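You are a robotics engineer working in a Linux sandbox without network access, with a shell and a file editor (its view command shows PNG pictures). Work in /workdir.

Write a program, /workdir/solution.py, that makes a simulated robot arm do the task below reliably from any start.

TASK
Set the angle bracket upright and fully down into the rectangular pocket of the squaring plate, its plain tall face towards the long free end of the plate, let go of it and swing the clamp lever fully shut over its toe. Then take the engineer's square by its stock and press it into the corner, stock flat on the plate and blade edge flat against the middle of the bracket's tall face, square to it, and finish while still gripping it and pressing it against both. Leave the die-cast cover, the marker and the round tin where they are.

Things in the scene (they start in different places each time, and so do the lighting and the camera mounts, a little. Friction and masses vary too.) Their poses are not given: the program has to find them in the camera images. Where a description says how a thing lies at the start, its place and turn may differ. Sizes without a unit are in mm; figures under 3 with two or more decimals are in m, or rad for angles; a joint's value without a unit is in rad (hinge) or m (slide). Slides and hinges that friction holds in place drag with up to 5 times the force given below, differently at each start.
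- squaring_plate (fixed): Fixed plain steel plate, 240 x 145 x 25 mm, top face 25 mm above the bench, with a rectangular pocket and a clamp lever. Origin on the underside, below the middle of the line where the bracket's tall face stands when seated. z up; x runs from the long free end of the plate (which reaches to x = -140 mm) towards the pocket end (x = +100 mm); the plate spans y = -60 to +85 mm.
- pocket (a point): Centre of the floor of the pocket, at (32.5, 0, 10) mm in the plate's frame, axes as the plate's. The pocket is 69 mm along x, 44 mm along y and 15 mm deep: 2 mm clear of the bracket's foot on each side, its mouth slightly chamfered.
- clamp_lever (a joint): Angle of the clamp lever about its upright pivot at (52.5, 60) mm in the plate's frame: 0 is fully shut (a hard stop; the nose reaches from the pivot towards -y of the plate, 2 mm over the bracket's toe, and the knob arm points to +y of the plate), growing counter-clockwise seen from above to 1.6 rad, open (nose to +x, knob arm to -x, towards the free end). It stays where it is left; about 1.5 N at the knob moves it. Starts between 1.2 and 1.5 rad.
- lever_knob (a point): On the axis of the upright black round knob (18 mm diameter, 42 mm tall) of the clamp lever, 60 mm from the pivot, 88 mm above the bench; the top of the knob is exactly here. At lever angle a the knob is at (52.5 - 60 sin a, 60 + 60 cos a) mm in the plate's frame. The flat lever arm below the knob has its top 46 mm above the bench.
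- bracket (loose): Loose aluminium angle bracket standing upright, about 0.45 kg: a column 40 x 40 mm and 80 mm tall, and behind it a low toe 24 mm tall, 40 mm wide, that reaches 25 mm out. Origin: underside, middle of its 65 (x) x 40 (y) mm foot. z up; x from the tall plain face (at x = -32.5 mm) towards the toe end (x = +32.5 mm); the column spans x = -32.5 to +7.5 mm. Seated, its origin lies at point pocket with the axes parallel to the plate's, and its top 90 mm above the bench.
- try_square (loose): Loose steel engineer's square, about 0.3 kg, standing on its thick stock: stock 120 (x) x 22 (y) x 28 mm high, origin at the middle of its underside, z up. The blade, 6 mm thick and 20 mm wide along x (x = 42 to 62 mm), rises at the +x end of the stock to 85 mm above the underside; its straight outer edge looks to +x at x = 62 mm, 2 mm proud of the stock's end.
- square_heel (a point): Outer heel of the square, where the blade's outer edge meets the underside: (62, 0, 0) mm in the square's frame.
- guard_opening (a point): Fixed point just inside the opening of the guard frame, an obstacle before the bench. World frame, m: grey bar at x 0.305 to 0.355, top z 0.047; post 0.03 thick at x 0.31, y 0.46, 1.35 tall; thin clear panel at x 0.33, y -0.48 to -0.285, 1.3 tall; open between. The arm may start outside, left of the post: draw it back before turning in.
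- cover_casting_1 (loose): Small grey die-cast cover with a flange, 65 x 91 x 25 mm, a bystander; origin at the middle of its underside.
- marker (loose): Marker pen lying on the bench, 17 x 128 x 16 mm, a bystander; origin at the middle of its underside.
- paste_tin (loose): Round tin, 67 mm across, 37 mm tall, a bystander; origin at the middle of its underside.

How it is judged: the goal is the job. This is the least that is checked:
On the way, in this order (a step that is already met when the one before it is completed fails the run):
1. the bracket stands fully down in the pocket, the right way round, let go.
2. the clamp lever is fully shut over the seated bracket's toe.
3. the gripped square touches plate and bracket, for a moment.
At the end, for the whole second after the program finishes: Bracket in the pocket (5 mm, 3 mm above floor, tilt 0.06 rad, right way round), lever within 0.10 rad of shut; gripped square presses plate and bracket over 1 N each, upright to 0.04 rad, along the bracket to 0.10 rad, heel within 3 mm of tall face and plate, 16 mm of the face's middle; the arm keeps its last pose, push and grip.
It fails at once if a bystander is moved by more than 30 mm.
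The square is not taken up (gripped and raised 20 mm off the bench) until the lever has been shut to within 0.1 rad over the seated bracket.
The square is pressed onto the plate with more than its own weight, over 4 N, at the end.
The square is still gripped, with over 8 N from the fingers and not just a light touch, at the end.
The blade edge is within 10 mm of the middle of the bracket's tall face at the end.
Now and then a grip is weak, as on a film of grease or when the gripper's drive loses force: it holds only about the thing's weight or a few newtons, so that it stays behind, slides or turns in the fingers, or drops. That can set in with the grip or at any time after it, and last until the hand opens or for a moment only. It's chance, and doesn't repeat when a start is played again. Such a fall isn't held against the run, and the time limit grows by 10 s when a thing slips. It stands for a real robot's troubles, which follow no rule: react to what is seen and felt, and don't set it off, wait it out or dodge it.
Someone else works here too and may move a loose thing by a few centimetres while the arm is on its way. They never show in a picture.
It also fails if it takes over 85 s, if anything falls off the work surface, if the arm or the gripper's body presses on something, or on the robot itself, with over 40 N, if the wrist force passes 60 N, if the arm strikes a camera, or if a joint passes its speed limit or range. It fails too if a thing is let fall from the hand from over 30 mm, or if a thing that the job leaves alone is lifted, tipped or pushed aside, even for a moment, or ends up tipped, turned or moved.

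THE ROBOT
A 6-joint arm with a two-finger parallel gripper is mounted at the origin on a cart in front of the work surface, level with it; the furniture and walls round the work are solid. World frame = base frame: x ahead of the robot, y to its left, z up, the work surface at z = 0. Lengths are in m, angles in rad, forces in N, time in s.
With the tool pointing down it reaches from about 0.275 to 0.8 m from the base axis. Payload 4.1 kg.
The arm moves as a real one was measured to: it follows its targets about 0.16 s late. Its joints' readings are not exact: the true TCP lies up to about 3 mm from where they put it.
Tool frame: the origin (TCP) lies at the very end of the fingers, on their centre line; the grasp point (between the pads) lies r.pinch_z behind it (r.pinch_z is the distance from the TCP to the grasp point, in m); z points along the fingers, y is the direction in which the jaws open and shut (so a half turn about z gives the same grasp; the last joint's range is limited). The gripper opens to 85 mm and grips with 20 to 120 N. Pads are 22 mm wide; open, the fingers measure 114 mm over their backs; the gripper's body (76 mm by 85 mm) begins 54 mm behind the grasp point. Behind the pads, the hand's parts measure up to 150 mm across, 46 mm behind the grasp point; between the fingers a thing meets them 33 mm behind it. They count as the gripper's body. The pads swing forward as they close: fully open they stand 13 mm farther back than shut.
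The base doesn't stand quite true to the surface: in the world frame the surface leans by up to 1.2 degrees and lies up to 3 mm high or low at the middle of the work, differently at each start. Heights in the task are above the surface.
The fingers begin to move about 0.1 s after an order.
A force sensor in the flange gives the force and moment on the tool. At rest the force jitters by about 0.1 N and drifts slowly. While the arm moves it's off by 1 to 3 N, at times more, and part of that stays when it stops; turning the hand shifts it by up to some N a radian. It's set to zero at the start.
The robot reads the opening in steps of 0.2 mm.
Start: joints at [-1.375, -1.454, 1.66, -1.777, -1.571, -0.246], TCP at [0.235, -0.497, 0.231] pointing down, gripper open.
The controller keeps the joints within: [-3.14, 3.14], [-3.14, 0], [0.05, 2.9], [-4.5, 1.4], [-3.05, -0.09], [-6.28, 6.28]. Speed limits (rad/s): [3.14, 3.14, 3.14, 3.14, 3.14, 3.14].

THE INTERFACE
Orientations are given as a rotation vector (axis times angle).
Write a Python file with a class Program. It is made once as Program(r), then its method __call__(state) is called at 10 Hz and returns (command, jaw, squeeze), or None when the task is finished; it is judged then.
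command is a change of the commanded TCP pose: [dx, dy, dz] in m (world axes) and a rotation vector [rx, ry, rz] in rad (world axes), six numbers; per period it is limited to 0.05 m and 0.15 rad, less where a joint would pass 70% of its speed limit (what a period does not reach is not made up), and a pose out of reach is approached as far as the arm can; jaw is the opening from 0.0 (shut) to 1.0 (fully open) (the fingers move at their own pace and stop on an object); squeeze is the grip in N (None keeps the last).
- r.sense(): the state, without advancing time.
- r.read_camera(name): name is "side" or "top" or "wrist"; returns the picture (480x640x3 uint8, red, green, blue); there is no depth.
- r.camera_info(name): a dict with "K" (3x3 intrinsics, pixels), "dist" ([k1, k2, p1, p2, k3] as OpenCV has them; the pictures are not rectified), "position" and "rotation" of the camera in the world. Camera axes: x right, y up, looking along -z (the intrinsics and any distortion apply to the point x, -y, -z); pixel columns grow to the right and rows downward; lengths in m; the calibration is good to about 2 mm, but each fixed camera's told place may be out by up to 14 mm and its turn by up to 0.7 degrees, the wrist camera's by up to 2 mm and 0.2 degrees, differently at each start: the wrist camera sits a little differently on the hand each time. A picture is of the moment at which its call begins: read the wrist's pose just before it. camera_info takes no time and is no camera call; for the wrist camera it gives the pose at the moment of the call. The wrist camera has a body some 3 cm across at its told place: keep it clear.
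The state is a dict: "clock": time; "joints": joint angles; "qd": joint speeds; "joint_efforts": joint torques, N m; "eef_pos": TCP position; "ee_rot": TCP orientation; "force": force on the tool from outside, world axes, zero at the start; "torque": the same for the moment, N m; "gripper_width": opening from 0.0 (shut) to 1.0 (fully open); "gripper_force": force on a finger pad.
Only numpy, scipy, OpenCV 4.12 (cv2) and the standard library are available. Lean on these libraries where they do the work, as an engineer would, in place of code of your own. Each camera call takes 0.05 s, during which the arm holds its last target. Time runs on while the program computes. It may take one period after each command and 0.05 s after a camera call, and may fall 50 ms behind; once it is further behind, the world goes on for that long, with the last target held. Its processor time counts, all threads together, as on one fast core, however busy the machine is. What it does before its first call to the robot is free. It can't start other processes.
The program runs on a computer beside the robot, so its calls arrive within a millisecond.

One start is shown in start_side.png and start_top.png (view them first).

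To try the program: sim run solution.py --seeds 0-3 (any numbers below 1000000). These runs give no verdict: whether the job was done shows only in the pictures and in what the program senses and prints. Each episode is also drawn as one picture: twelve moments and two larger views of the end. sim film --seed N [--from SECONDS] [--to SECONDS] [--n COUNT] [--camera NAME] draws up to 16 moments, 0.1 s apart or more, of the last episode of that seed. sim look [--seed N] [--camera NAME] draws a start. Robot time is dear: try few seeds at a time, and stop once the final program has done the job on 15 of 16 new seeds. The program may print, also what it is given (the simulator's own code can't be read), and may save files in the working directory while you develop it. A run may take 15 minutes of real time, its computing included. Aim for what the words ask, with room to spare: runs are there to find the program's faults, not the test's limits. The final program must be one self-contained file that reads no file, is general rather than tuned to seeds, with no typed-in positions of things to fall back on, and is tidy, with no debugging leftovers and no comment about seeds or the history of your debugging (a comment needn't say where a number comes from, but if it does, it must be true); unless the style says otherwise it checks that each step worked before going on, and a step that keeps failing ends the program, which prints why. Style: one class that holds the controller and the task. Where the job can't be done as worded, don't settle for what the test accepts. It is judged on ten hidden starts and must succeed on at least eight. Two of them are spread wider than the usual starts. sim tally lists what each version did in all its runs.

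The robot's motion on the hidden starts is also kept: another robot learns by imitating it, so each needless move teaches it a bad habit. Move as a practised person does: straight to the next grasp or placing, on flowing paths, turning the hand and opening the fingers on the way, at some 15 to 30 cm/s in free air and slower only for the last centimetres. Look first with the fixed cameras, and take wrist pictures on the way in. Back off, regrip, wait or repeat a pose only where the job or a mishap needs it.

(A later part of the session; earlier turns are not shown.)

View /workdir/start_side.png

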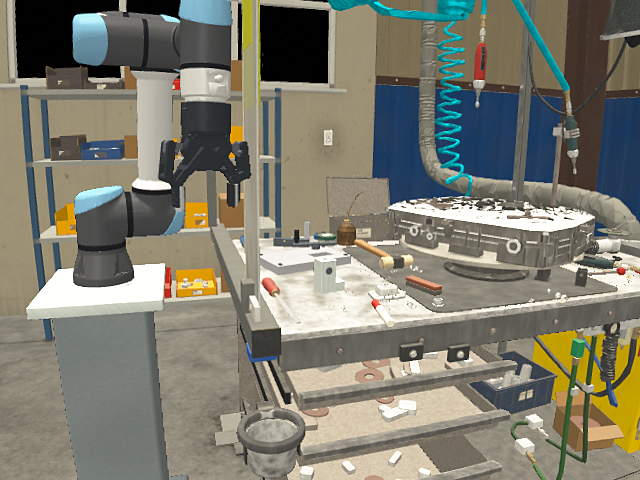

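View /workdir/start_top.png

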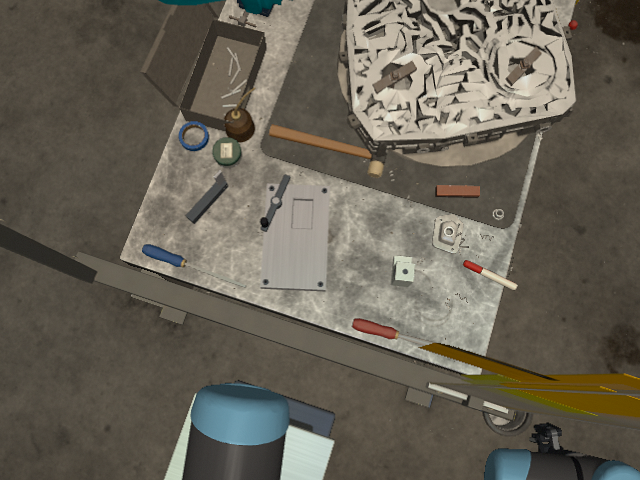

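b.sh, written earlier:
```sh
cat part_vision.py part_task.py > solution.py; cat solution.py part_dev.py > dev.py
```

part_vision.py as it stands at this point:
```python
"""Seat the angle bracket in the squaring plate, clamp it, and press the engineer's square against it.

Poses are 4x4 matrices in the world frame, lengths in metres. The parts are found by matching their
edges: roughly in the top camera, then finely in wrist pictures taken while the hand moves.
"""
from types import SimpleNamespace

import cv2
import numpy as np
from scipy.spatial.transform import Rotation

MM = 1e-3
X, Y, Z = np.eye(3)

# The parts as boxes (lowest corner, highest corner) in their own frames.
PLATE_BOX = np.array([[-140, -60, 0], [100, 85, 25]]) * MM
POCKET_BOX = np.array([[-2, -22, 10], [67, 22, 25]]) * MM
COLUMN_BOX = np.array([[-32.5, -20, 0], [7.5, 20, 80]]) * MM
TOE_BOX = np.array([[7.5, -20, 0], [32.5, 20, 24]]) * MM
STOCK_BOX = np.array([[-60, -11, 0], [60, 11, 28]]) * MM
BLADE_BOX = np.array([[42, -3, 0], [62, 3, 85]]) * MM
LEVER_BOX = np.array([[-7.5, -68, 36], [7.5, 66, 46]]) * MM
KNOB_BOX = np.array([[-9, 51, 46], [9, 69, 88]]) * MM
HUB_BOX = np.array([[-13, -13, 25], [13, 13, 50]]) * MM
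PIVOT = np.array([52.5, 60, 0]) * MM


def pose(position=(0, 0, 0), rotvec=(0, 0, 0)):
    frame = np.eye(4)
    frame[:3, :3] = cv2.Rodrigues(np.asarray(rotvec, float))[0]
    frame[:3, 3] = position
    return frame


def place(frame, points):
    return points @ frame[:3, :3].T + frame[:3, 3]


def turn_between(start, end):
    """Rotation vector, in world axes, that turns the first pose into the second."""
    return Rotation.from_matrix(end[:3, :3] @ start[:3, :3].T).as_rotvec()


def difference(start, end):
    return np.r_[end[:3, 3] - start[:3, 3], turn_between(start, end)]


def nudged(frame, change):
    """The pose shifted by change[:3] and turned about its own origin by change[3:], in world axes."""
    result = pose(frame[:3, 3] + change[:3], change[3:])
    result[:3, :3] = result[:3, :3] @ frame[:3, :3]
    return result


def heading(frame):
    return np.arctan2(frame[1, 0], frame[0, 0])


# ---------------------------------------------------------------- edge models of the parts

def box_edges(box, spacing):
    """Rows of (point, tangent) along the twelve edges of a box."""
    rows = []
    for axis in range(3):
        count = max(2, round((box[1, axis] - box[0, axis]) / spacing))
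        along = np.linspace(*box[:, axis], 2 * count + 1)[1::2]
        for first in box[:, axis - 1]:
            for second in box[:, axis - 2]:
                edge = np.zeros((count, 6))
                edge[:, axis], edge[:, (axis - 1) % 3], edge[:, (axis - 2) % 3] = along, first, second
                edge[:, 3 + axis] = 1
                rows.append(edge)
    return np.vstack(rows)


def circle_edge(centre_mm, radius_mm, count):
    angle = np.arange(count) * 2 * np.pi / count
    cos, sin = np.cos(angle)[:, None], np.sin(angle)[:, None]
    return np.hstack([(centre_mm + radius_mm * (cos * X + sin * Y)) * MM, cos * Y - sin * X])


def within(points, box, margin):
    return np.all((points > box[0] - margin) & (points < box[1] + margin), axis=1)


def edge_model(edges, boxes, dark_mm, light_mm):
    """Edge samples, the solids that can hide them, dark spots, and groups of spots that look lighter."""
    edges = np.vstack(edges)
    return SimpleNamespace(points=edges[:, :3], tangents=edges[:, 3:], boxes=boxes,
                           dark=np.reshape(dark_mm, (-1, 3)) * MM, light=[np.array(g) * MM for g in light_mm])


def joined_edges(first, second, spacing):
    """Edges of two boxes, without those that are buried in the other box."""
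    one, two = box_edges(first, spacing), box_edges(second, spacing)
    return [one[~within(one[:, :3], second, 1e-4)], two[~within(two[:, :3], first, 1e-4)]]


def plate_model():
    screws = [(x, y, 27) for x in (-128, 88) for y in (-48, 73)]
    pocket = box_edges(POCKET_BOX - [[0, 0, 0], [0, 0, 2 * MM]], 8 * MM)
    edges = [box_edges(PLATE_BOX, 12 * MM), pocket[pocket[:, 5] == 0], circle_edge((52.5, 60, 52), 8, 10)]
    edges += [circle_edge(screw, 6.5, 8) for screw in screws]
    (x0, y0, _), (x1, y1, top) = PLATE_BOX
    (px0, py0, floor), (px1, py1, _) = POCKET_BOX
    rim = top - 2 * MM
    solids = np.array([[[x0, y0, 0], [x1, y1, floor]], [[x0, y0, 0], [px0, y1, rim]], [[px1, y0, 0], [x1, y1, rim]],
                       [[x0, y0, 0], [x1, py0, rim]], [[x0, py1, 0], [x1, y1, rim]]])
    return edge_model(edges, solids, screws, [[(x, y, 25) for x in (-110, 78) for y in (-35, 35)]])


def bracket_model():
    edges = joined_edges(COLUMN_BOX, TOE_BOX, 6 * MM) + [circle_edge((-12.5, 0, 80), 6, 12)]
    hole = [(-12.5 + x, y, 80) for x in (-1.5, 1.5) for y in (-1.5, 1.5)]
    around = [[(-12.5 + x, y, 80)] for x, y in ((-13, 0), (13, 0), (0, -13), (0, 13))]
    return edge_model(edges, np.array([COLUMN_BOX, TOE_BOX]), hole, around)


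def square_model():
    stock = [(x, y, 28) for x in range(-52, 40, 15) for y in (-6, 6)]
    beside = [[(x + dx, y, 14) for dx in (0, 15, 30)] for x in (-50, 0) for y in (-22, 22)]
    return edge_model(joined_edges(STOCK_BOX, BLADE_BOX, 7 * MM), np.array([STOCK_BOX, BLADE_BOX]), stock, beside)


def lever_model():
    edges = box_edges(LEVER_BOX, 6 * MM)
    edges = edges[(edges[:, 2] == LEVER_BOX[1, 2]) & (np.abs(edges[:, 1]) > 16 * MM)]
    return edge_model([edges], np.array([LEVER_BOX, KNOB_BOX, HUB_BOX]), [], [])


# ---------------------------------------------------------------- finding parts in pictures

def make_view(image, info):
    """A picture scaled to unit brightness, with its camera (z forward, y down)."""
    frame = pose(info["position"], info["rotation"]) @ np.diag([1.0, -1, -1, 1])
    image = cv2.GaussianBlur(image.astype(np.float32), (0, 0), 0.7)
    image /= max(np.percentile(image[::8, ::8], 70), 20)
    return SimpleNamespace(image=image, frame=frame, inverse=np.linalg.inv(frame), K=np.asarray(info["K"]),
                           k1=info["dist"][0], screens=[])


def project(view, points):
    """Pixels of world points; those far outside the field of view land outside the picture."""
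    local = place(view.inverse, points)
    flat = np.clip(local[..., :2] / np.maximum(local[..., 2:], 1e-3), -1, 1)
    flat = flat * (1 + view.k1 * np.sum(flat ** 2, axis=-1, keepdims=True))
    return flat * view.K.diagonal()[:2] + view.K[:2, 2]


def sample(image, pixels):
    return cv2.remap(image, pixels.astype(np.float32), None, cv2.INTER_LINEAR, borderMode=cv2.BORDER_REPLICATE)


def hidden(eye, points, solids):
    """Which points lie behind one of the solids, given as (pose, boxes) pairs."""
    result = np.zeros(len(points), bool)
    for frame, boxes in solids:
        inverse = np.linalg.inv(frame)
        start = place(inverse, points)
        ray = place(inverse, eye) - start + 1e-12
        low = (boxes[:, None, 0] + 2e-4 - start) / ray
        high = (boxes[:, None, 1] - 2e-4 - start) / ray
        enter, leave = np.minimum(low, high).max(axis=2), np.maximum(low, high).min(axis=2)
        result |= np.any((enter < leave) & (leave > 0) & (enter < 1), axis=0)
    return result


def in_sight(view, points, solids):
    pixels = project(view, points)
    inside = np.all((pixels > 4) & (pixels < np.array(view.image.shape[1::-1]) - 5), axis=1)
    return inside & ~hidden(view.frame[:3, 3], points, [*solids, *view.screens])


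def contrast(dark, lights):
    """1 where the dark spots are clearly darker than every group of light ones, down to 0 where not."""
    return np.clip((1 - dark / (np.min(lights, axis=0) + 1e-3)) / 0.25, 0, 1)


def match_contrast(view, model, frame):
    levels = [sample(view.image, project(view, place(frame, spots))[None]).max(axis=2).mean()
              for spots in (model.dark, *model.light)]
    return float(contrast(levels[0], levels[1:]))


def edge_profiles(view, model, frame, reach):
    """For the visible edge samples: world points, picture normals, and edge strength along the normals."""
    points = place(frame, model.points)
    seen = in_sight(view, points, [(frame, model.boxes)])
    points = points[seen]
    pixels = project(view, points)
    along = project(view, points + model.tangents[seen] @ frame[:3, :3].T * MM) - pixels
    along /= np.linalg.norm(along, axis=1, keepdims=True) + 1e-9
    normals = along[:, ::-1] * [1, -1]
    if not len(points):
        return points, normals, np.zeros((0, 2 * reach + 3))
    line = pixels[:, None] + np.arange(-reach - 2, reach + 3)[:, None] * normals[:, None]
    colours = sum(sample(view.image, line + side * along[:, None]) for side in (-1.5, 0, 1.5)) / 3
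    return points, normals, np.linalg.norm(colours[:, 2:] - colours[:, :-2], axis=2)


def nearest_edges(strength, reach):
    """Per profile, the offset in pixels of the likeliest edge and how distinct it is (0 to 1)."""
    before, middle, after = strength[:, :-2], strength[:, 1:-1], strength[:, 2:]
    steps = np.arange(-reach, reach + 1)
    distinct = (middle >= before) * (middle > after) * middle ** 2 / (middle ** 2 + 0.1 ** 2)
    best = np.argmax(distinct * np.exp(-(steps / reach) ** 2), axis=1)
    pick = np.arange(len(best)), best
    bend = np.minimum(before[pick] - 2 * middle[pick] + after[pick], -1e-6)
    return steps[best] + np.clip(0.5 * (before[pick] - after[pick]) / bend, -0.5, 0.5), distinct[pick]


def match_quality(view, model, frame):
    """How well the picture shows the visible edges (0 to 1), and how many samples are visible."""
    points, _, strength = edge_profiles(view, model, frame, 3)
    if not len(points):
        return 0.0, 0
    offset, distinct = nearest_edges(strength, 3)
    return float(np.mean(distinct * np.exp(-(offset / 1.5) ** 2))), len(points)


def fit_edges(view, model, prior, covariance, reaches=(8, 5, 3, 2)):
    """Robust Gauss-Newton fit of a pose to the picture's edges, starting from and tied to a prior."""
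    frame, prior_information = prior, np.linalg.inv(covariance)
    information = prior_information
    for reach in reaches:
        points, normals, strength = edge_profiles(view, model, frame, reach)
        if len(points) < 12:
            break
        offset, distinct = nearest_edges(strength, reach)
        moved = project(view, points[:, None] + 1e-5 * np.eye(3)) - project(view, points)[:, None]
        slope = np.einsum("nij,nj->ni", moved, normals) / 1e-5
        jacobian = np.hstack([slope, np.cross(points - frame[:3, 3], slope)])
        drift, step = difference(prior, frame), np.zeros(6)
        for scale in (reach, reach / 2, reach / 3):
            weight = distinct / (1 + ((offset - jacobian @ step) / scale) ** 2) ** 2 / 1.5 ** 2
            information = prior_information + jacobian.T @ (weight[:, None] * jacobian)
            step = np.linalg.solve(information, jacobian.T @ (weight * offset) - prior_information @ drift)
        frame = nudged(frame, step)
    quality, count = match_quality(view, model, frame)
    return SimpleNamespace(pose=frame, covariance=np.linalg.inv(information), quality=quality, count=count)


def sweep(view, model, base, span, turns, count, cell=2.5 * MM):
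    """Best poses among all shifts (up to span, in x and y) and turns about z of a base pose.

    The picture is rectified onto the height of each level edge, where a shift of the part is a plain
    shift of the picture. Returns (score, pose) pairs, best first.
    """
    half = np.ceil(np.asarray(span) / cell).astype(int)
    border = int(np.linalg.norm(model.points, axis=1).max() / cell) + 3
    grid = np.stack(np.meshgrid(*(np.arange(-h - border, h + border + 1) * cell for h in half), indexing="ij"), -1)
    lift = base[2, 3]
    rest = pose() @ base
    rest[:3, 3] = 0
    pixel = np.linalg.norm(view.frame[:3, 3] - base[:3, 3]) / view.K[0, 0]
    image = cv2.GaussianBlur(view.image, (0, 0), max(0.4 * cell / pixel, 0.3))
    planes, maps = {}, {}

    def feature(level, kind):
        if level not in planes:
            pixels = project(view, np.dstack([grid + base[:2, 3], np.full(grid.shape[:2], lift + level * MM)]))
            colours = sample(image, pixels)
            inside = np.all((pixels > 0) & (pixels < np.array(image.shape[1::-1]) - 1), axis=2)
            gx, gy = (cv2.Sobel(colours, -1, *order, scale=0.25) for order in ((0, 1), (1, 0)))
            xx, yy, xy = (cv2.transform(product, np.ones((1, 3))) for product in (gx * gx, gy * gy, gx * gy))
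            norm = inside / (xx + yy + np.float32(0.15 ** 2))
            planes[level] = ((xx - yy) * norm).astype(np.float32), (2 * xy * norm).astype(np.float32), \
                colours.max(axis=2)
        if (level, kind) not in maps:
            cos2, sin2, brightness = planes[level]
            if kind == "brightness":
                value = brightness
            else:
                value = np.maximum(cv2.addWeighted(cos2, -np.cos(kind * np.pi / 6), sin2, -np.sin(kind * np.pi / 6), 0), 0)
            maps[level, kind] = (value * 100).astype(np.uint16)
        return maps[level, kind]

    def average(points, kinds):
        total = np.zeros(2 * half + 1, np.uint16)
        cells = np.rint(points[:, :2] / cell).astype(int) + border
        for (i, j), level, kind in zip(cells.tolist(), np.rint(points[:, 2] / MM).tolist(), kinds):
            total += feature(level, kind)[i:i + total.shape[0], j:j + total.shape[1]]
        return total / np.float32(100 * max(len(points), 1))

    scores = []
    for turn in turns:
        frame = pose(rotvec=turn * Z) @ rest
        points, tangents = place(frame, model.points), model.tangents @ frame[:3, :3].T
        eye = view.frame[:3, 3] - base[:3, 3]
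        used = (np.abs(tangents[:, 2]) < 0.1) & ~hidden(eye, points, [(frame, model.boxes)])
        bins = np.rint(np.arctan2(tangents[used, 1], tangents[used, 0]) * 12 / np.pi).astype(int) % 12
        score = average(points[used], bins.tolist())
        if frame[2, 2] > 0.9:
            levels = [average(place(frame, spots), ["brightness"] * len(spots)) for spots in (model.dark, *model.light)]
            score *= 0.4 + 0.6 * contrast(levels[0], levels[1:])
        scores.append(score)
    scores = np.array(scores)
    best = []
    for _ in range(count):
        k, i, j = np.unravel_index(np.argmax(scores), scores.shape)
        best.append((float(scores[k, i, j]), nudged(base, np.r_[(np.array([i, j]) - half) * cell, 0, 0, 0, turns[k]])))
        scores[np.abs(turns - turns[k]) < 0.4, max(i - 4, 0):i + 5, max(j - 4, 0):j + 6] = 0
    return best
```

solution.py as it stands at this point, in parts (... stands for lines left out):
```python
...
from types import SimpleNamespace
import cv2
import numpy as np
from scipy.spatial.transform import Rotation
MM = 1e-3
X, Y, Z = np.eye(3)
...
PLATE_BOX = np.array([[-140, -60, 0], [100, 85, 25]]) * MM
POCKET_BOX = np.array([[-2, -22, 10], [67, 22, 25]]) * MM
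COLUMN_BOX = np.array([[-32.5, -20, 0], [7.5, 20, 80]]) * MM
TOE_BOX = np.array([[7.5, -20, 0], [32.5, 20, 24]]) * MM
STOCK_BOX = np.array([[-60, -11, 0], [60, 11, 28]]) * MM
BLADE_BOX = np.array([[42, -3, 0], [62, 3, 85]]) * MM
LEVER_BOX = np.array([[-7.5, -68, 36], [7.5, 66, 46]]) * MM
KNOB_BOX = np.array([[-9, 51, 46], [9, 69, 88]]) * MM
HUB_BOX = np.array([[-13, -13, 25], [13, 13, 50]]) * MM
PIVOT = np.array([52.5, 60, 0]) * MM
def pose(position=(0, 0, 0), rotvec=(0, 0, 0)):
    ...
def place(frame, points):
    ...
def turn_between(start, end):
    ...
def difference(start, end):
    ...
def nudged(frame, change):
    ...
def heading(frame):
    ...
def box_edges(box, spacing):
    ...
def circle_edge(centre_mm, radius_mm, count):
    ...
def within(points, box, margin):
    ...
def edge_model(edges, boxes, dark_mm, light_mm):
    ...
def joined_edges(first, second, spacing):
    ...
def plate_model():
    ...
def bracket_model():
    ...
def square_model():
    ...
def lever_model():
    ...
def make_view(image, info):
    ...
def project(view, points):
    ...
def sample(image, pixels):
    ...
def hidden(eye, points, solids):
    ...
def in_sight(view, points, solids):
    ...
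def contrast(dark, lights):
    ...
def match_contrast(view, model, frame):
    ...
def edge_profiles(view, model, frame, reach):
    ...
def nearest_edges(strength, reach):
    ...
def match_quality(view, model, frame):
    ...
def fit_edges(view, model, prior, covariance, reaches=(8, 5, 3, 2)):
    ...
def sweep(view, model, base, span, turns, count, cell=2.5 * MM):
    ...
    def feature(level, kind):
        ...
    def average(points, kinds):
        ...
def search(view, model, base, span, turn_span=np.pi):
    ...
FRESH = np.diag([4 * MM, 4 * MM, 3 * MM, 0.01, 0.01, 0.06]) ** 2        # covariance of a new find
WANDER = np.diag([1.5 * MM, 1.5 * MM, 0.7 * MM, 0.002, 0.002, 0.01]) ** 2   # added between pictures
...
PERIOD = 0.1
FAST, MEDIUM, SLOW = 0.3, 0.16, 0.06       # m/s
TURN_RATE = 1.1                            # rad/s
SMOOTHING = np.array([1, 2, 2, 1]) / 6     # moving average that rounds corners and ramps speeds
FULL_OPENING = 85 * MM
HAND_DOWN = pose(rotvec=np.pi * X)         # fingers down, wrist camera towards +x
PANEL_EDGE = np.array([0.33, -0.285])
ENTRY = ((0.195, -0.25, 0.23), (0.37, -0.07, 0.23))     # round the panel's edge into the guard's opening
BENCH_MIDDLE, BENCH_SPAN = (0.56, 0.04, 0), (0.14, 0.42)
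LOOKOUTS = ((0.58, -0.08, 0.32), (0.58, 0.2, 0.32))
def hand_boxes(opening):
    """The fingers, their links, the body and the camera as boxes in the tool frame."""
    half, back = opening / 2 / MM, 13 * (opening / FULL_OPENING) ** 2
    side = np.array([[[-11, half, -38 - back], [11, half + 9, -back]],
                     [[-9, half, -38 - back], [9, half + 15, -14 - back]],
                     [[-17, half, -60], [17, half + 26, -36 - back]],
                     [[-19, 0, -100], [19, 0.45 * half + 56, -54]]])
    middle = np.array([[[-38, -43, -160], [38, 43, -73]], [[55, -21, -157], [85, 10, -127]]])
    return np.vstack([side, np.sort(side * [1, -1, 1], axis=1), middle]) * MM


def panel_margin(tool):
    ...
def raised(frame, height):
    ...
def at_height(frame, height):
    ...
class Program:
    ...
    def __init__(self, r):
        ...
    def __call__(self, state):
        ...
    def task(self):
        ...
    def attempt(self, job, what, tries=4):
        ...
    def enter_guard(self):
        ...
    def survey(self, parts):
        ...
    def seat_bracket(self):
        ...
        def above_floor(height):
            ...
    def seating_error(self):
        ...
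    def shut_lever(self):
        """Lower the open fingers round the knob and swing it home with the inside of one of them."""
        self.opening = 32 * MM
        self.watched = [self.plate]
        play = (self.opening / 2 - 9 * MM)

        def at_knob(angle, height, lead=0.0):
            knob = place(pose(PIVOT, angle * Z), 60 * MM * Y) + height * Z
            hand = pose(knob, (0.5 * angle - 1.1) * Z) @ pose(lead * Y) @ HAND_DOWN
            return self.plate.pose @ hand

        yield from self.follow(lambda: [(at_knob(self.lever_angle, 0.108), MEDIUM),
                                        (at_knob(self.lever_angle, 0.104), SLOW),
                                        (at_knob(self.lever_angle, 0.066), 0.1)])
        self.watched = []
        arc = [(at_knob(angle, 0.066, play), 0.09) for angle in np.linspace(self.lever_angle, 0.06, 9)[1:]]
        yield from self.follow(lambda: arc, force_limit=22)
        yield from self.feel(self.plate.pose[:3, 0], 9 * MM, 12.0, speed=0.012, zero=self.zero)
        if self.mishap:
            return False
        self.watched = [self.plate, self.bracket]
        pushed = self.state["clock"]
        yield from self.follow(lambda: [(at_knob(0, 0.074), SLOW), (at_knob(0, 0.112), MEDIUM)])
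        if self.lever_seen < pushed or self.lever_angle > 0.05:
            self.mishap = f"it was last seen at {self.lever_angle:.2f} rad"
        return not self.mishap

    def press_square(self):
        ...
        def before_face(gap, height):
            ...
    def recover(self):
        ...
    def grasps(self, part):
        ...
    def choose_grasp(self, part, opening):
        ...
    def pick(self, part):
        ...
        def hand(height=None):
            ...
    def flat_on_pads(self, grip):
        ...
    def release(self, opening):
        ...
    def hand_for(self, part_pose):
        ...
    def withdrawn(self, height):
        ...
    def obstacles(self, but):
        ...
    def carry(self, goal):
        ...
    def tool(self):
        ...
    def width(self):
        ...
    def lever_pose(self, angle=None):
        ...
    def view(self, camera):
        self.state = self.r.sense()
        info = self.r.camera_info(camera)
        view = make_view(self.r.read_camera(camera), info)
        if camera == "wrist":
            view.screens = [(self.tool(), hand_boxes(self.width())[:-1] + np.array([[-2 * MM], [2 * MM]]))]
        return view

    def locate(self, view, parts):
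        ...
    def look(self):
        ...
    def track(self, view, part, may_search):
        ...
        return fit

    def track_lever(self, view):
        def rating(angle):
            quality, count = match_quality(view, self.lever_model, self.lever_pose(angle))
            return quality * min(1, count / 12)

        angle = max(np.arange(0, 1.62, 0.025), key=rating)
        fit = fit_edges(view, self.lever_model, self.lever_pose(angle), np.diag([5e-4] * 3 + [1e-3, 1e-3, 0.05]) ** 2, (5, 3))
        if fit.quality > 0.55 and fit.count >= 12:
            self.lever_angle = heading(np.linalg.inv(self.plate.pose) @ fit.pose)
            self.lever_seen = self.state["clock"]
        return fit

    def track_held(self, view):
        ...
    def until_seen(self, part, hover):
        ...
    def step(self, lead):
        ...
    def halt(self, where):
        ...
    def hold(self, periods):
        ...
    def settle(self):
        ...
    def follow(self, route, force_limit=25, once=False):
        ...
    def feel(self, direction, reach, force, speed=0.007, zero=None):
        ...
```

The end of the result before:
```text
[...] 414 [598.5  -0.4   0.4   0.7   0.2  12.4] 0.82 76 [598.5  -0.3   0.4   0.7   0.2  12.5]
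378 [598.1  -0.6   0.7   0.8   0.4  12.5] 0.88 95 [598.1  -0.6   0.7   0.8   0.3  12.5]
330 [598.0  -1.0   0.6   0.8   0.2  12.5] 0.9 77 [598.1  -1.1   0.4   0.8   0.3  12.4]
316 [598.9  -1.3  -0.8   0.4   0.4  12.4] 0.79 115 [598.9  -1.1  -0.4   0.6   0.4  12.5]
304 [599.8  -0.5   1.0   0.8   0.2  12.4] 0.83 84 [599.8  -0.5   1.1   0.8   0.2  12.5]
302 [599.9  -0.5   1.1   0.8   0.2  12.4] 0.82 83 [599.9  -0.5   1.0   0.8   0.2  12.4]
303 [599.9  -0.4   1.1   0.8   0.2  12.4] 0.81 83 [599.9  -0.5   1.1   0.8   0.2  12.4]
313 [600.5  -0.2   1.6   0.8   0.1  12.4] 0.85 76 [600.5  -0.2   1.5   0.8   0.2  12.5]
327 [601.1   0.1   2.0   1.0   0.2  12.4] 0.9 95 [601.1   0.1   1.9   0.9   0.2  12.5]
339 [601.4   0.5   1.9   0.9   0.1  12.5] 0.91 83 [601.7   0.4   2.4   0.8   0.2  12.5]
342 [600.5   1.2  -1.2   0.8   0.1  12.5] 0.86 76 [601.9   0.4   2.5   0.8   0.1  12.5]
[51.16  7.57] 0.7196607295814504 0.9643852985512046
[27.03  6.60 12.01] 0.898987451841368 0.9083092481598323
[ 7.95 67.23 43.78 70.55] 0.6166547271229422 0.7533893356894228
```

```bash
cd /workdir; cat > ed.py <<'E'
class F:
    def __init__(s,f): s.f=f; s.s=open(f).read()
    def __call__(s,a,b):
        assert s.s.count(a)==1,(s.s.count(a),a)
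        s.s=s.s.replace(a,b); open(s.f,'w').write(s.s)
    def between(s,a,b,new):
        i=s.s.index(a); j=s.s.index(b,i) if b else len(s.s); s.s=s.s[:i]+new+s.s[j:]; open(s.f,'w').write(s.s)
v=F('part_vision.py'); t=F('part_task.py')
E
python3 - <<'E'
from ed import *
v.between('def joined_edges','def plate_model','''def joined_boxes(first, second, inset, spacing):
    """Two boxes, shrunk by inset for their rounded edges, and the edges not buried in the other box."""
    boxes = np.array([first, second]) + np.array([[inset], [-inset]])
    one, two = (box_edges(box, spacing) for box in boxes)
    return boxes, [one[~within(one[:, :3], second, MM)], two[~within(two[:, :3], first, MM)]]


''')
v("circle_edge((52.5, 60, 52), 8, 10)","circle_edge((52.5, 60, 51), 7.6, 10)")
v("    edges = joined_edges(COLUMN_BOX, TOE_BOX, 6 * MM) + [circle_edge((-12.5, 0, 80), 6, 12)]\n",
'''    boxes, edges = joined_boxes(COLUMN_BOX, TOE_BOX, 0.4 * MM, 6 * MM)
    edges += [circle_edge((-12.5, 0, 80), 6, 12), [[7.5 * MM, y * MM, 24 * MM, *Y] for y in range(-15, 16, 6)]]
''')
v("np.array([COLUMN_BOX, TOE_BOX]), hole","boxes, hole")
v("    return edge_model(joined_edges(STOCK_BOX, BLADE_BOX, 7 * MM), np.array([STOCK_BOX, BLADE_BOX]), stock, beside)",
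"    boxes, edges = joined_boxes(STOCK_BOX, BLADE_BOX, 0.2 * MM, 7 * MM)\n    return edge_model(edges, boxes, stock, beside)")
v("[[-7.5, -68, 36], [7.5, 66, 46]]","[[-7.8, -67.5, 36], [7.8, 66, 45]]")
t('''    middle = np.array([[[-38, -43, -160], [38, 43, -73]], [[55, -21, -157], [85, 10, -127]]])
    return np.vstack([side, np.sort(side * [1, -1, 1], axis=1), middle]) * MM
''','''    middle = np.array([[[-38, -43, -160], [38, 43, -73]], [[55, -21, -157], [85, 10, -127]]])
    both = np.stack([side, np.sort(side * [1, -1, 1], axis=1)], axis=1).reshape(-1, 2, 3)
    return np.vstack([both, middle]) * MM
''')
t("            view.screens = [(self.tool(), hand_boxes(self.width())[:-1] + np.array([[-2 * MM], [2 * MM]]))]",
"            fingers = hand_boxes(self.width())[:6]\n            view.screens = [(self.tool(), fingers + np.array([[-2 * MM], [2 * MM]]))]")
t.between("        angle = max(np.arange(0, 1.62","        if fit.quality > 0.55 and fit.count >= 12",'''        def fitted(angle):
            covariance = np.diag([0.5 * MM] * 3 + [0.001, 0.001, 0.05]) ** 2
            return fit_edges(view, self.lever_model, self.lever_pose(angle), covariance, (6, 3))

        fit = fitted(self.lever_angle)
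        if fit.quality < 0.55:
            fit = fitted(max(np.arange(0, 1.62, 0.025), key=rating))
''')
t('''        pushed = self.state["clock"]
''','''        self.lever_angle, pushed = 0.0, self.state["clock"]
''')
E
sh b.sh; sim run dev.py --seeds 0; python3 an.py log last 8.5 99
```

```text
seed 0: ran (25.9 s, 0.45 s of it while the program computed)
  peaks (forces smoothed over 0.04 s; joint_speed as a share of its limit): {'wrist_N': 31.1, 'joint_speed': 0.35}
  printed:
    id 2987040
seed 0 drawn, picture: /workdir/pics/film_30_0.png
1 run
8.50 seat_bracket/carry/follow              [620.3  10.4 131.7] [  1.1  -6.0 -30.3] F [-5.7 -2.9 -4.2] w38.9 g82 cpu1
8.60 seat_bracket/follow                    [620.8   6.3 121.6] [  0.7  -1.8 -33.5] F [-5.4 -4.4 -5.3] w38.9 g82 cpu39
8.75 seat_bracket/follow                    [621.0   4.7 104.3] [  0.7  -0.1 -25.9] F [-4.7 -2.3 -4.8] w38.9 g82 cpu1
8.85 seat_bracket/follow                    [621.3   4.6  93.6] [  0.5   0.1 -21.7] F [-6.8 -2.2 -5.9] w38.9 g82 cpu33
9.00 seat_bracket/follow                    [621.2   4.7  80.6] [  0.7  -0.0 -13.3] F [-6.4 -3.7 -4.4] w38.9 g82 cpu0
9.10 seat_bracket/follow                    [621.4   4.7  74.6] [  0.6  -0.1 -11.5] F [-6.6 -3.1 -5.5] w38.9 g82 cpu27
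9.25 seat_bracket/follow                    [621.5   4.8  68.0] [ 0.6 -0.1 -8.5] F [-6.0 -2.9 -4.5] w38.9 g82 cpu2
9.35 seat_bracket/feel                      [621.7   4.7  64.5] [ 0.5 -0.0 -7.7] F [-5.0 -2.6 -5.2] w38.9 g82 cpu29
9.50 seat_bracket/feel                      [621.7   4.8  59.9] [ 0.4 -0.0 -4.8] F [-6.0 -2.8 -5.5] w38.9 g82 cpu0
9.60 seat_bracket/feel                      [621.8   4.8  57.6] [ 0.4 -0.0 -3.3] F [-5.6 -3.4 -4.5] w38.9 g82 cpu23
9.75 seat_bracket/feel                      [621.8   4.8  55.1] [ 0.4 -0.0 -1.6] F [-6.1 -3.8 -5.2] w38.9 g82 cpu0
9.85 seat_bracket/feel                      [621.8   4.8  54.2] [ 0.4 -0.1 -1.4] F [-5.7 -3.3 -4.5] w38.9 g82 cpu20
10.00 seat_bracket/feel                      [621.8   4.8  53.2] [ 0.3 -0.1 -1.1] F [-6.0 -3.5 -4.6] w38.9 g82 cpu0
10.10 seat_bracket/hold                      [622.0   4.8  53.0] [0.0 0.0 0.0] F [-7.5 -3.0  3.9] w38.9 g83 cpu17
10.25 seat_bracket/hold                      [622.3   4.7  52.9] [-0.3  0.0  0.1] F [-8.5 -3.0  8.2] w38.9 g84 cpu0
10.35 seat_bracket/hold                      [622.0   4.8  52.7] [-0.0  0.0  0.2] F [-5.8 -3.6  0.3] w52.1 g0 cpu1
10.45 seat_bracket/hold                      [622.0   4.8  52.9] [-0.0  0.0  0.1] F [-5.9 -3.1  0.2] w55.9 g0 cpu0
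10.55 seat_bracket/follow                    [622.0   4.8  52.9] [-0.0  0.0  2.7] F [-5.7 -3.1  0.3] w55.9 g0 cpu4
10.65 seat_bracket/follow                    [621.9   4.8  53.2] [ 0.1 -0.0 10.5] F [-5.5 -3.4  0.3] w55.9 g0 cpu0
10.75 seat_bracket/follow                    [621.9   4.8  55.1] [ 0.1 -0.0 21.8] F [-6.3 -3.5  0.0] w55.9 g0 cpu37
10.90 seat_bracket/follow                    [621.9   4.8  62.7] [ 0.1 -0.0 28.8] F [-5.3 -3.1 -1.3] w55.9 g0 cpu0
11.00 shut_lever/follow                      [621.9   4.8  71.9] [-1.5  2.2 30.0] F [-5.5 -2.9 -1.8] w55.9 g0 cpu33
11.15 shut_lever/follow                      [622.0   4.9  88.1] [-6.2  8.5 19.2] F [-6.7 -3.0 -1.1] w55.9 g0 cpu0
11.25 shut_lever/follow                      [620.8   6.6  96.8] [-12.7  17.8  12.1] F [-5.8 -2.9  0.1] w42.9 g0 cpu32
11.40 shut_lever/follow                      [616.4  12.8 105.3] [-17.6  24.7   4.2] F [-5.2 -3.8 -0.6] w32.1 g0 cpu1
11.50 shut_lever/follow                      [611.0  20.5 107.7] [-20.9  29.1   1.9] F [-5.4 -3.3 -2.4] w32.1 g0 cpu20
11.65 shut_lever/follow                      [600.9  34.7 109.2] [-17.4  24.1  -1.6] F [-4.4 -2.8  1.2] w32.1 g0 cpu1
11.75 shut_lever/follow                      [594.0  44.3 109.3] [-14.2  19.3  -7.1] F [-4.9 -3.5  0.2] w32.1 g0 cpu25
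11.90 shut_lever/follow                      [585.5  56.2 107.6] [ -6.8   8.8 -13.9] F [-3.8 -2.0  0.1] w32.1 g0 cpu0
12.00 shut_lever/follow                      [582.1  60.9 103.9] [ -3.6   4.2 -20.1] F [-4.6 -2.1 -0.6] w32.1 g0 cpu28
12.15 shut_lever/follow                      [579.4  64.3  95.3] [ -1.1   0.9 -19.9] F [-3.7 -1.4  0.1] w32.1 g0 cpu0
12.25 shut_lever/follow                      [578.9  64.9  88.0] [ -0.5   1.8 -17.8] F [-5.1  0.1  0.3] w32.1 g0 cpu25
12.40 shut_lever/follow                      [578.4  65.3  77.6] [ 0.5  5.9 -9.2] F [-5.9 -1.0 -0.6] w32.1 g0 cpu0
12.50 shut_lever/follow                      [578.5  66.4  73.0] [ 1.7 12.1 -4.5] F [-4.2 -0.6 -0.2] w32.1 g0 cpu3
12.60 shut_lever/follow                      [578.8  69.7  70.0] [ 3.3 17.6 -1.4] F [-4.2 -0.5  0.2] w32.1 g0 cpu0
12.70 shut_lever/follow                      [579.6  75.3  68.9] [ 5.4 20.4 -0.2] F [-11.2  -7.8   4.2] w32.1 g3 cpu4
12.80 shut_lever/follow                      [580.9  82.7  68.5] [ 8.4 20.8  0.3] F [-12.5  -5.0   1.8] w32.1 g3 cpu0
12.90 shut_lever/follow                      [583.3  91.0  68.4] [11.2 19.7  0.5] F [-12.2  -4.5   0.0] w32.1 g3 cpu1
13.00 shut_lever/follow                      [586.9  99.1  68.4] [13.9 17.9  0.5] F [-10.5  -4.0   0.6] w32.1 g3 cpu0
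13.10 shut_lever/follow                      [591.6 106.6  68.4] [16.3 15.7  0.5] F [-9.9 -1.1 -1.0] w32.1 g2 cpu2
13.20 shut_lever/follow                      [597.4 113.3  68.5] [18.1 13.2  0.4] F [-9.9 -1.7  0.5] w32.1 g2 cpu0
13.30 shut_lever/feel                        [604.1 119.1  68.6] [18.1 10.2  0.4] F [-7.9 -1.2 -1.0] w32.1 g2 cpu2
13.40 shut_lever/feel                        [611.3 123.9  68.6] [15.4  7.0  0.3] F [-8.3  0.0 -0.3] w32.1 g2 cpu0
13.50 shut_lever/feel                        [618.0 127.5  68.6] [10.8  4.0  0.3] F [-7.9  0.9 -0.0] w32.1 g2 cpu2
13.60 shut_lever/feel                        [623.3 129.7  68.7] [6.7 2.0 0.2] F [-6.6  0.2 -0.0] w32.1 g2 cpu0
13.70 shut_lever/feel                        [626.7 131.0  68.7] [4.5 1.1 0.2] F [-6.4  0.1  0.2] w32.1 g2 cpu1
13.80 shut_lever/feel                        [628.6 131.6  68.7] [3.7 0.7 0.3] F [-6.4  0.0  0.7] w32.1 g2 cpu2
13.90 shut_lever/feel                        [630.0 131.9  68.7] [3.5 0.6 0.3] F [-6.9  0.9  0.6] w32.1 g2 cpu3
14.00 shut_lever/feel                        [631.3 132.2  68.7] [3.4 0.6 0.3] F [-6.8  1.3  0.7] w32.1 g2 cpu0
14.10 shut_lever/feel                        [632.5 132.5  68.7] [3.4 0.6 0.3] F [-6.9  1.1  0.7] w32.1 g2 cpu4
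14.20 shut_lever/feel                        [633.4 132.7  68.6] [3.6 0.6 0.3] F [-13.9  -0.2   4.2] w32.1 g5 cpu0
14.30 shut_lever/follow                      [633.8 132.9  68.5] [-0.6 -0.4  0.6] F [-25.9  -2.3  10.6] w32.1 g10 cpu1
14.40 shut_lever/follow                      [634.0 132.9  68.4] [-2.7 -1.7  2.6] F [-29.6  -3.8  12.4] w32.1 g12 cpu1
14.50 shut_lever/follow                      [633.3 132.5  68.8] [-4.7 -2.9  7.1] F [-8.1 -0.2 -2.5] w32.1 g3 cpu24
14.65 shut_lever/follow                      [631.7 131.4  71.0] [-5.4 -2.7 14.1] F [-1.7  0.0 -1.0] w32.1 g0 cpu0
14.75 shut_lever/follow                      [629.6 130.3  74.4] [-4.3 -1.8 22.8] F [-1.7 -0.1 -1.0] w32.1 g0 cpu33
14.90 press_square/pick/follow               [626.9 129.0  83.7] [-2.0 -5.3 25.2] F [-2.0 -0.3 -1.4] w32.1 g0 cpu9
15.00 press_square/pick/follow               [625.8 128.2  92.4] [ -1.6 -19.4  24.7] F [-2.3  0.3 -1.2] w32.1 g0 cpu1
15.10 press_square/pick/follow               [625.3 124.4 103.0] [ -2.0 -40.2  19.9] F [-2.2  2.6  0.9] w41.8 g0 cpu0
15.20 press_square/pick/follow               [624.8 113.5 112.3] [ -2.7 -58.8  15.7] F [-1.3  1.0  0.2] w42.0 g0 cpu1
15.30 press_square/pick/follow               [624.1  93.9 119.4] [ -3.2 -68.8  13.7] F [-2.8  1.0 -0.6] w42.0 g0 cpu0
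15.40 press_square/pick/follow               [623.1  68.0 125.2] [ -3.5 -72.5  13.0] F [-2.0  0.2  0.9] w42.0 g0 cpu1
15.50 press_square/pick/follow               [622.1  39.6 130.5] [ -3.7 -73.5  12.8] F [-2.1 -0.3  1.0] w42.0 g0 cpu0
15.60 press_square/pick/follow               [620.9  10.3 135.7] [ -3.7 -73.8  12.8] F [-1.6 -0.7  0.2] w42.0 g0 cpu1
15.70 press_square/pick/follow               [619.7 -19.1 140.8] [ -3.7 -72.8  11.9] F [-2.9  0.3  0.4] w42.0 g0 cpu3
15.80 press_square/pick/follow               [618.5 -48.5 145.8] [ -5.6 -65.2   6.8] F [-2.8  0.8 -0.1] w42.0 g0 cpu120
15.95 press_square/pick/follow               [616.6 -84.5 151.3] [ -8.5 -40.6  -5.7] F [-3.5  0.5 -0.2] w42.0 g0 cpu0
16.05 press_square/pick/follow               [ 614.4 -103.0  151.7] [-10.6 -24.9 -18.4] F [-3.7 -2.0  0.6] w42.0 g0 cpu16
16.20 press_square/pick/follow               [ 609.3 -121.0  146.1] [ -7.5  -6.5 -26.5] F [-3.9 -1.8 -0.0] w42.0 g0 cpu0
16.30 press_square/pick/follow               [ 606.1 -125.6  137.8] [ -3.9  -1.9 -31.9] F [-4.1 -2.0  0.0] w42.0 g0 cpu26
16.45 press_square/pick/follow               [ 602.8 -127.2  122.5] [ -0.4  -0.3 -31.4] F [-4.7 -1.2  0.4] w42.0 g0 cpu0
16.55 press_square/pick/follow               [ 602.5 -127.5  111.5] [  0.0  -0.1 -36.4] F [-4.6 -0.0  0.2] w42.0 g0 cpu24
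16.70 press_square/pick/follow               [ 602.5 -127.5   94.1] [  0.1  -0.1 -35.1] F [-5.2  0.3  0.3] w42.0 g0 cpu2
16.80 press_square/pick/follow               [ 602.7 -127.7   81.7] [ -0.2  -0.1 -37.8] F [-3.5 -0.3  0.2] w42.0 g0 cpu23
16.95 press_square/pick/follow               [ 602.6 -127.7   62.6] [ -0.1  -0.2 -31.4] F [-4.2 -1.8 -0.3] w42.0 g0 cpu2
17.05 press_square/pick/follow               [ 602.7 -127.8   50.5] [ -0.1  -0.1 -28.6] F [-3.4 -1.0  1.0] w42.0 g0 cpu14
17.20 press_square/pick/follow               [ 602.5 -127.8   34.4] [  0.2  -0.2 -19.2] F [-3.9 -1.1 -0.6] w42.0 g0 cpu1
17.30 press_square/pick/hold                 [ 602.6 -127.9   26.3] [  0.1  -0.2 -15.7] F [-4.9 -0.3 -0.3] w42.0 g0 cpu26
17.45 press_square/pick/hold                 [ 602.6 -128.0   17.1] [ 0.2 -0.2 -9.1] F [-4.9 -1.5 -0.7] w42.0 g0 cpu0
17.55 press_square/pick/hold                 [ 602.7 -128.1   13.0] [ 0.1 -0.1 -5.8] F [-4.4 -0.5 -1.5] w42.0 g0 cpu20
17.70 press_square/pick/hold                 [ 602.7 -128.1    8.9] [ 0.1 -0.0 -1.7] F [-5.1 -0.5 -0.6] w42.0 g0 cpu0
17.80 press_square/pick/hold                 [ 602.8 -128.2    7.8] [ 0.0 -0.0 -0.6] F [-4.7 -0.0 -0.1] w42.0 g0 cpu1
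17.90 press_square/pick/hold                 [ 602.8 -128.2    7.4] [ 0.0 -0.0 -0.2] F [-4.6  0.1 -0.5] w28.8 g0 cpu0
18.00 press_square/pick/hold                 [ 603.0 -128.3    7.6] [-0.2  0.1 -0.4] F [-4.8 -0.1  5.5] w20.3 g82 cpu2
18.10 press_square/carry/follow              [ 603.0 -128.3    7.6] [-0.2  0.1  1.3] F [-4.8 -0.2  4.7] w20.3 g82 cpu4
18.20 press_square/carry/follow              [ 603.0 -128.3    7.7] [-0.2  0.1  7.9] F [-3.7 -0.9 -0.3] w20.3 g82 cpu28
18.35 press_square/carry/follow              [ 602.5 -128.0    8.7] [ 0.3 -0.1 20.2] F [-4.1 -1.0 -4.4] w20.3 g82 cpu0
18.45 press_square/carry/follow              [ 602.4 -128.0   13.3] [ 0.4 -0.2 33.9] F [-4.7 -0.7 -4.5] w20.3 g82 cpu19
18.60 press_square/carry/follow              [ 602.5 -128.1   26.5] [ 0.3 -0.1 40.7] F [-5.2  0.1 -5.5] w20.3 g82 cpu0
18.70 press_square/carry/follow              [ 602.5 -128.1   39.7] [-0.2  0.4 47.0] F [-3.5 -1.3 -5.3] w20.3 g82 cpu15
18.85 press_square/carry/follow              [ 602.8 -128.1   62.5] [-4.2  4.5 39.8] F [-4.4 -0.1 -5.2] w20.3 g82 cpu0
18.95 press_square/carry/follow              [ 602.1 -127.5   77.7] [-12.9  14.0  33.5] F [-3.4 -0.4 -4.9] w20.3 g82 cpu65
19.10 press_square/carry/follow              [ 598.8 -123.8   97.6] [-24.2  26.1  16.3] F [-3.7 -1.5 -3.3] w20.3 g82 cpu0
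19.20 press_square/carry/follow              [ 592.0 -116.6  106.0] [-34.4  37.4   8.0] F [-4.3 -1.9 -1.9] w20.3 g82 cpu74
19.35 press_square/carry/follow              [ 577.2 -100.4  112.4] [-36.4  39.6   1.6] F [-4.0 -3.2 -5.8] w20.3 g82 cpu0
19.45 press_square/carry/follow              [564.4 -86.4 113.4] [-39.3  43.0  -0.5] F [-5.4 -0.6 -3.4] w20.3 g81 cpu94
19.60 press_square/carry/follow              [544.7 -64.7 113.7] [-31.6  34.4  -5.4] F [-4.0 -1.8 -4.9] w20.3 g81 cpu1
19.70 press_square/carry/follow              [532.2 -50.9 112.8] [-25.5  27.2 -14.7] F [-5.4 -2.9 -4.3] w20.3 g81 cpu91
19.85 press_square/carry/follow              [516.7 -34.0 108.4] [-12.0  11.9 -24.7] F [-6.7 -3.2 -4.0] w20.3 g81 cpu0
19.95 press_square/carry/follow              [510.5 -27.5 101.3] [ -5.9   5.1 -32.3] F [-6.8 -3.4 -2.5] w20.3 g81 cpu60
20.10 press_square/follow                    [505.7 -23.1  86.1] [ -0.4   0.7 -28.4] F [-5.6 -3.6 -3.3] w20.3 g81 cpu3
20.20 press_square/follow                    [505.0 -22.5  75.0] [  2.6   0.7 -24.3] F [-6.3 -3.1 -3.3] w20.3 g81 cpu43
20.35 press_square/follow                    [505.1 -22.3  60.5] [  6.4   1.4 -14.1] F [-6.7 -3.3 -3.9] w20.3 g81 cpu0
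20.45 press_square/follow                    [506.8 -21.9  54.1] [  9.4   2.2 -11.4] F [-6.3 -2.4 -4.4] w20.3 g81 cpu59
20.60 press_square/follow                    [510.6 -20.9  47.4] [10.0  2.3 -8.0] F [-5.4 -2.8 -3.7] w20.3 g81 cpu2
20.70 press_square/follow                    [514.1 -20.1  44.2] [10.3  2.4 -7.2] F [-5.5 -2.7 -4.5] w20.3 g81 cpu59
20.85 press_square/follow                    [519.2 -18.8  40.0] [ 8.2  1.8 -4.5] F [-6.2 -3.3 -2.9] w20.3 g81 cpu0
20.95 press_square/feel                      [522.4 -18.1  37.9] [ 7.1  1.5 -3.2] F [-6.6 -2.9 -4.0] w20.3 g81 cpu58
21.10 press_square/feel                      [526.3 -17.2  35.7] [ 4.7  0.9 -1.3] F [-5.9 -2.7 -3.5] w20.3 g81 cpu0
21.20 press_square/feel                      [528.2 -16.7  34.9] [ 3.6  0.7 -0.6] F [-6.2 -2.8 -3.0] w20.3 g81 cpu17
21.35 press_square/feel                      [530.2 -16.3  34.2] [2.3 0.4 0.0] F [-6.4 -2.6 -3.0] w20.3 g81 cpu0
21.45 press_square/feel                      [531.1 -16.1  34.1] [2.0 0.4 0.1] F [-6.4 -2.3 -1.8] w20.3 g81 cpu17
21.60 press_square/feel                      [532.1 -15.9  34.1] [1.7 0.3 0.2] F [-6.2 -2.5 -1.7] w20.3 g82 cpu1
21.70 press_square/feel                      [532.7 -15.8  34.1] [1.9 0.4 0.2] F [-6.7 -2.6 -2.0] w20.3 g82 cpu20
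21.85 press_square/feel                      [533.5 -15.6  34.1] [1.7 0.3 0.2] F [-5.9 -2.3 -1.3] w20.3 g82 cpu0
21.95 press_square/feel                      [534.0 -15.5  34.1] [1.8 0.3 0.2] F [-6.5 -2.4 -1.5] w20.3 g82 cpu16
22.10 press_square/feel                      [534.8 -15.3  34.0] [1.8 0.3 0.2] F [-7.8 -2.9 -0.5] w20.3 g82 cpu0
22.20 press_square/feel                      [535.3 -15.2  34.0] [1.9 0.4 0.2] F [-7.6 -2.7 -1.2] w20.3 g82 cpu24
22.35 press_square/feel                      [536.2 -15.0  34.1] [1.8 0.4 0.2] F [-7.8 -2.4 -1.0] w20.3 g82 cpu0
22.45 press_square/feel                      [536.6 -14.9  34.0] [2.0 0.4 0.2] F [-10.1  -2.8   0.3] w20.3 g82 cpu17
22.60 press_square/feel                      [536.9 -14.9  33.9] [-0.0  0.0 -0.1] F [-21.4  -3.9   9.1] w20.3 g83 cpu0
22.70 press_square/hold                      [536.9 -14.9  33.9] [0.0 0.0 0.0] F [-24.5  -4.4  11.9] w20.3 g84 cpu19
22.85 press_square/hold                      [536.7 -15.0  33.9] [0.2 0.1 0.0] F [-13.0  -3.4   5.2] w20.3 g83 cpu0
22.95 press_square/hold                      [536.7 -15.0  33.9] [0.3 0.1 0.0] F [-11.5  -3.1   3.8] w20.3 g83 cpu22
23.10 press_square/hold                      [536.7 -15.0  33.9] [0.3 0.1 0.0] F [-10.5  -2.9   3.2] w20.3 g83 cpu0
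23.20 press_square/hold                      [536.7 -15.0  33.9] [0.3 0.1 0.0] F [-10.5  -3.0   3.3] w20.3 g83 cpu15
23.35 press_square/hold                      [536.7 -15.0  33.9] [0.3 0.1 0.0] F [-10.3  -2.9   3.2] w20.3 g83 cpu0
23.45 press_square/hold                      [536.7 -15.0  33.9] [0.3 0.1 0.0] F [-10.4  -3.0   3.2] w20.3 g83 cpu16
23.60 press_square/hold                      [536.7 -15.0  33.9] [0.3 0.1 0.0] F [-10.3  -2.8   3.2] w20.3 g83 cpu2
23.70 press_square/hold                      [536.7 -15.0  33.9] [0.3 0.1 0.0] F [-10.3  -3.0   3.4] w20.3 g83 cpu17
23.85 press_square/hold                      [536.7 -15.0  33.9] [0.3 0.1 0.0] F [-10.4  -2.8   3.1] w20.3 g83 cpu0
23.95 press_square/hold                      [536.7 -14.9  33.9] [0.3 0.1 0.0] F [-10.2  -2.9   3.2] w20.3 g83 cpu21
24.10 press_square/hold                      [536.7 -14.9  33.9] [0.3 0.1 0.0] F [-10.3  -3.0   3.2] w20.3 g83 cpu0
24.20 press_square/hold                      [536.7 -14.9  33.9] [0.3 0.1 0.0] F [-10.2  -2.9   3.2] w20.3 g83 cpu21
24.35 press_square/hold                      [536.7 -14.9  33.9] [0.3 0.1 0.0] F [-10.2  -2.8   3.0] w20.3 g83 cpu1
24.45 press_square/hold                      [536.7 -14.9  33.9] [0.3 0.1 0.0] F [-10.2  -2.9   3.0] w20.3 g83 cpu21
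24.60                                        [536.7 -14.9  33.9] [0.3 0.1 0.0] F [-10.2  -2.8   3.2] w20.3 g83 cpu0
```

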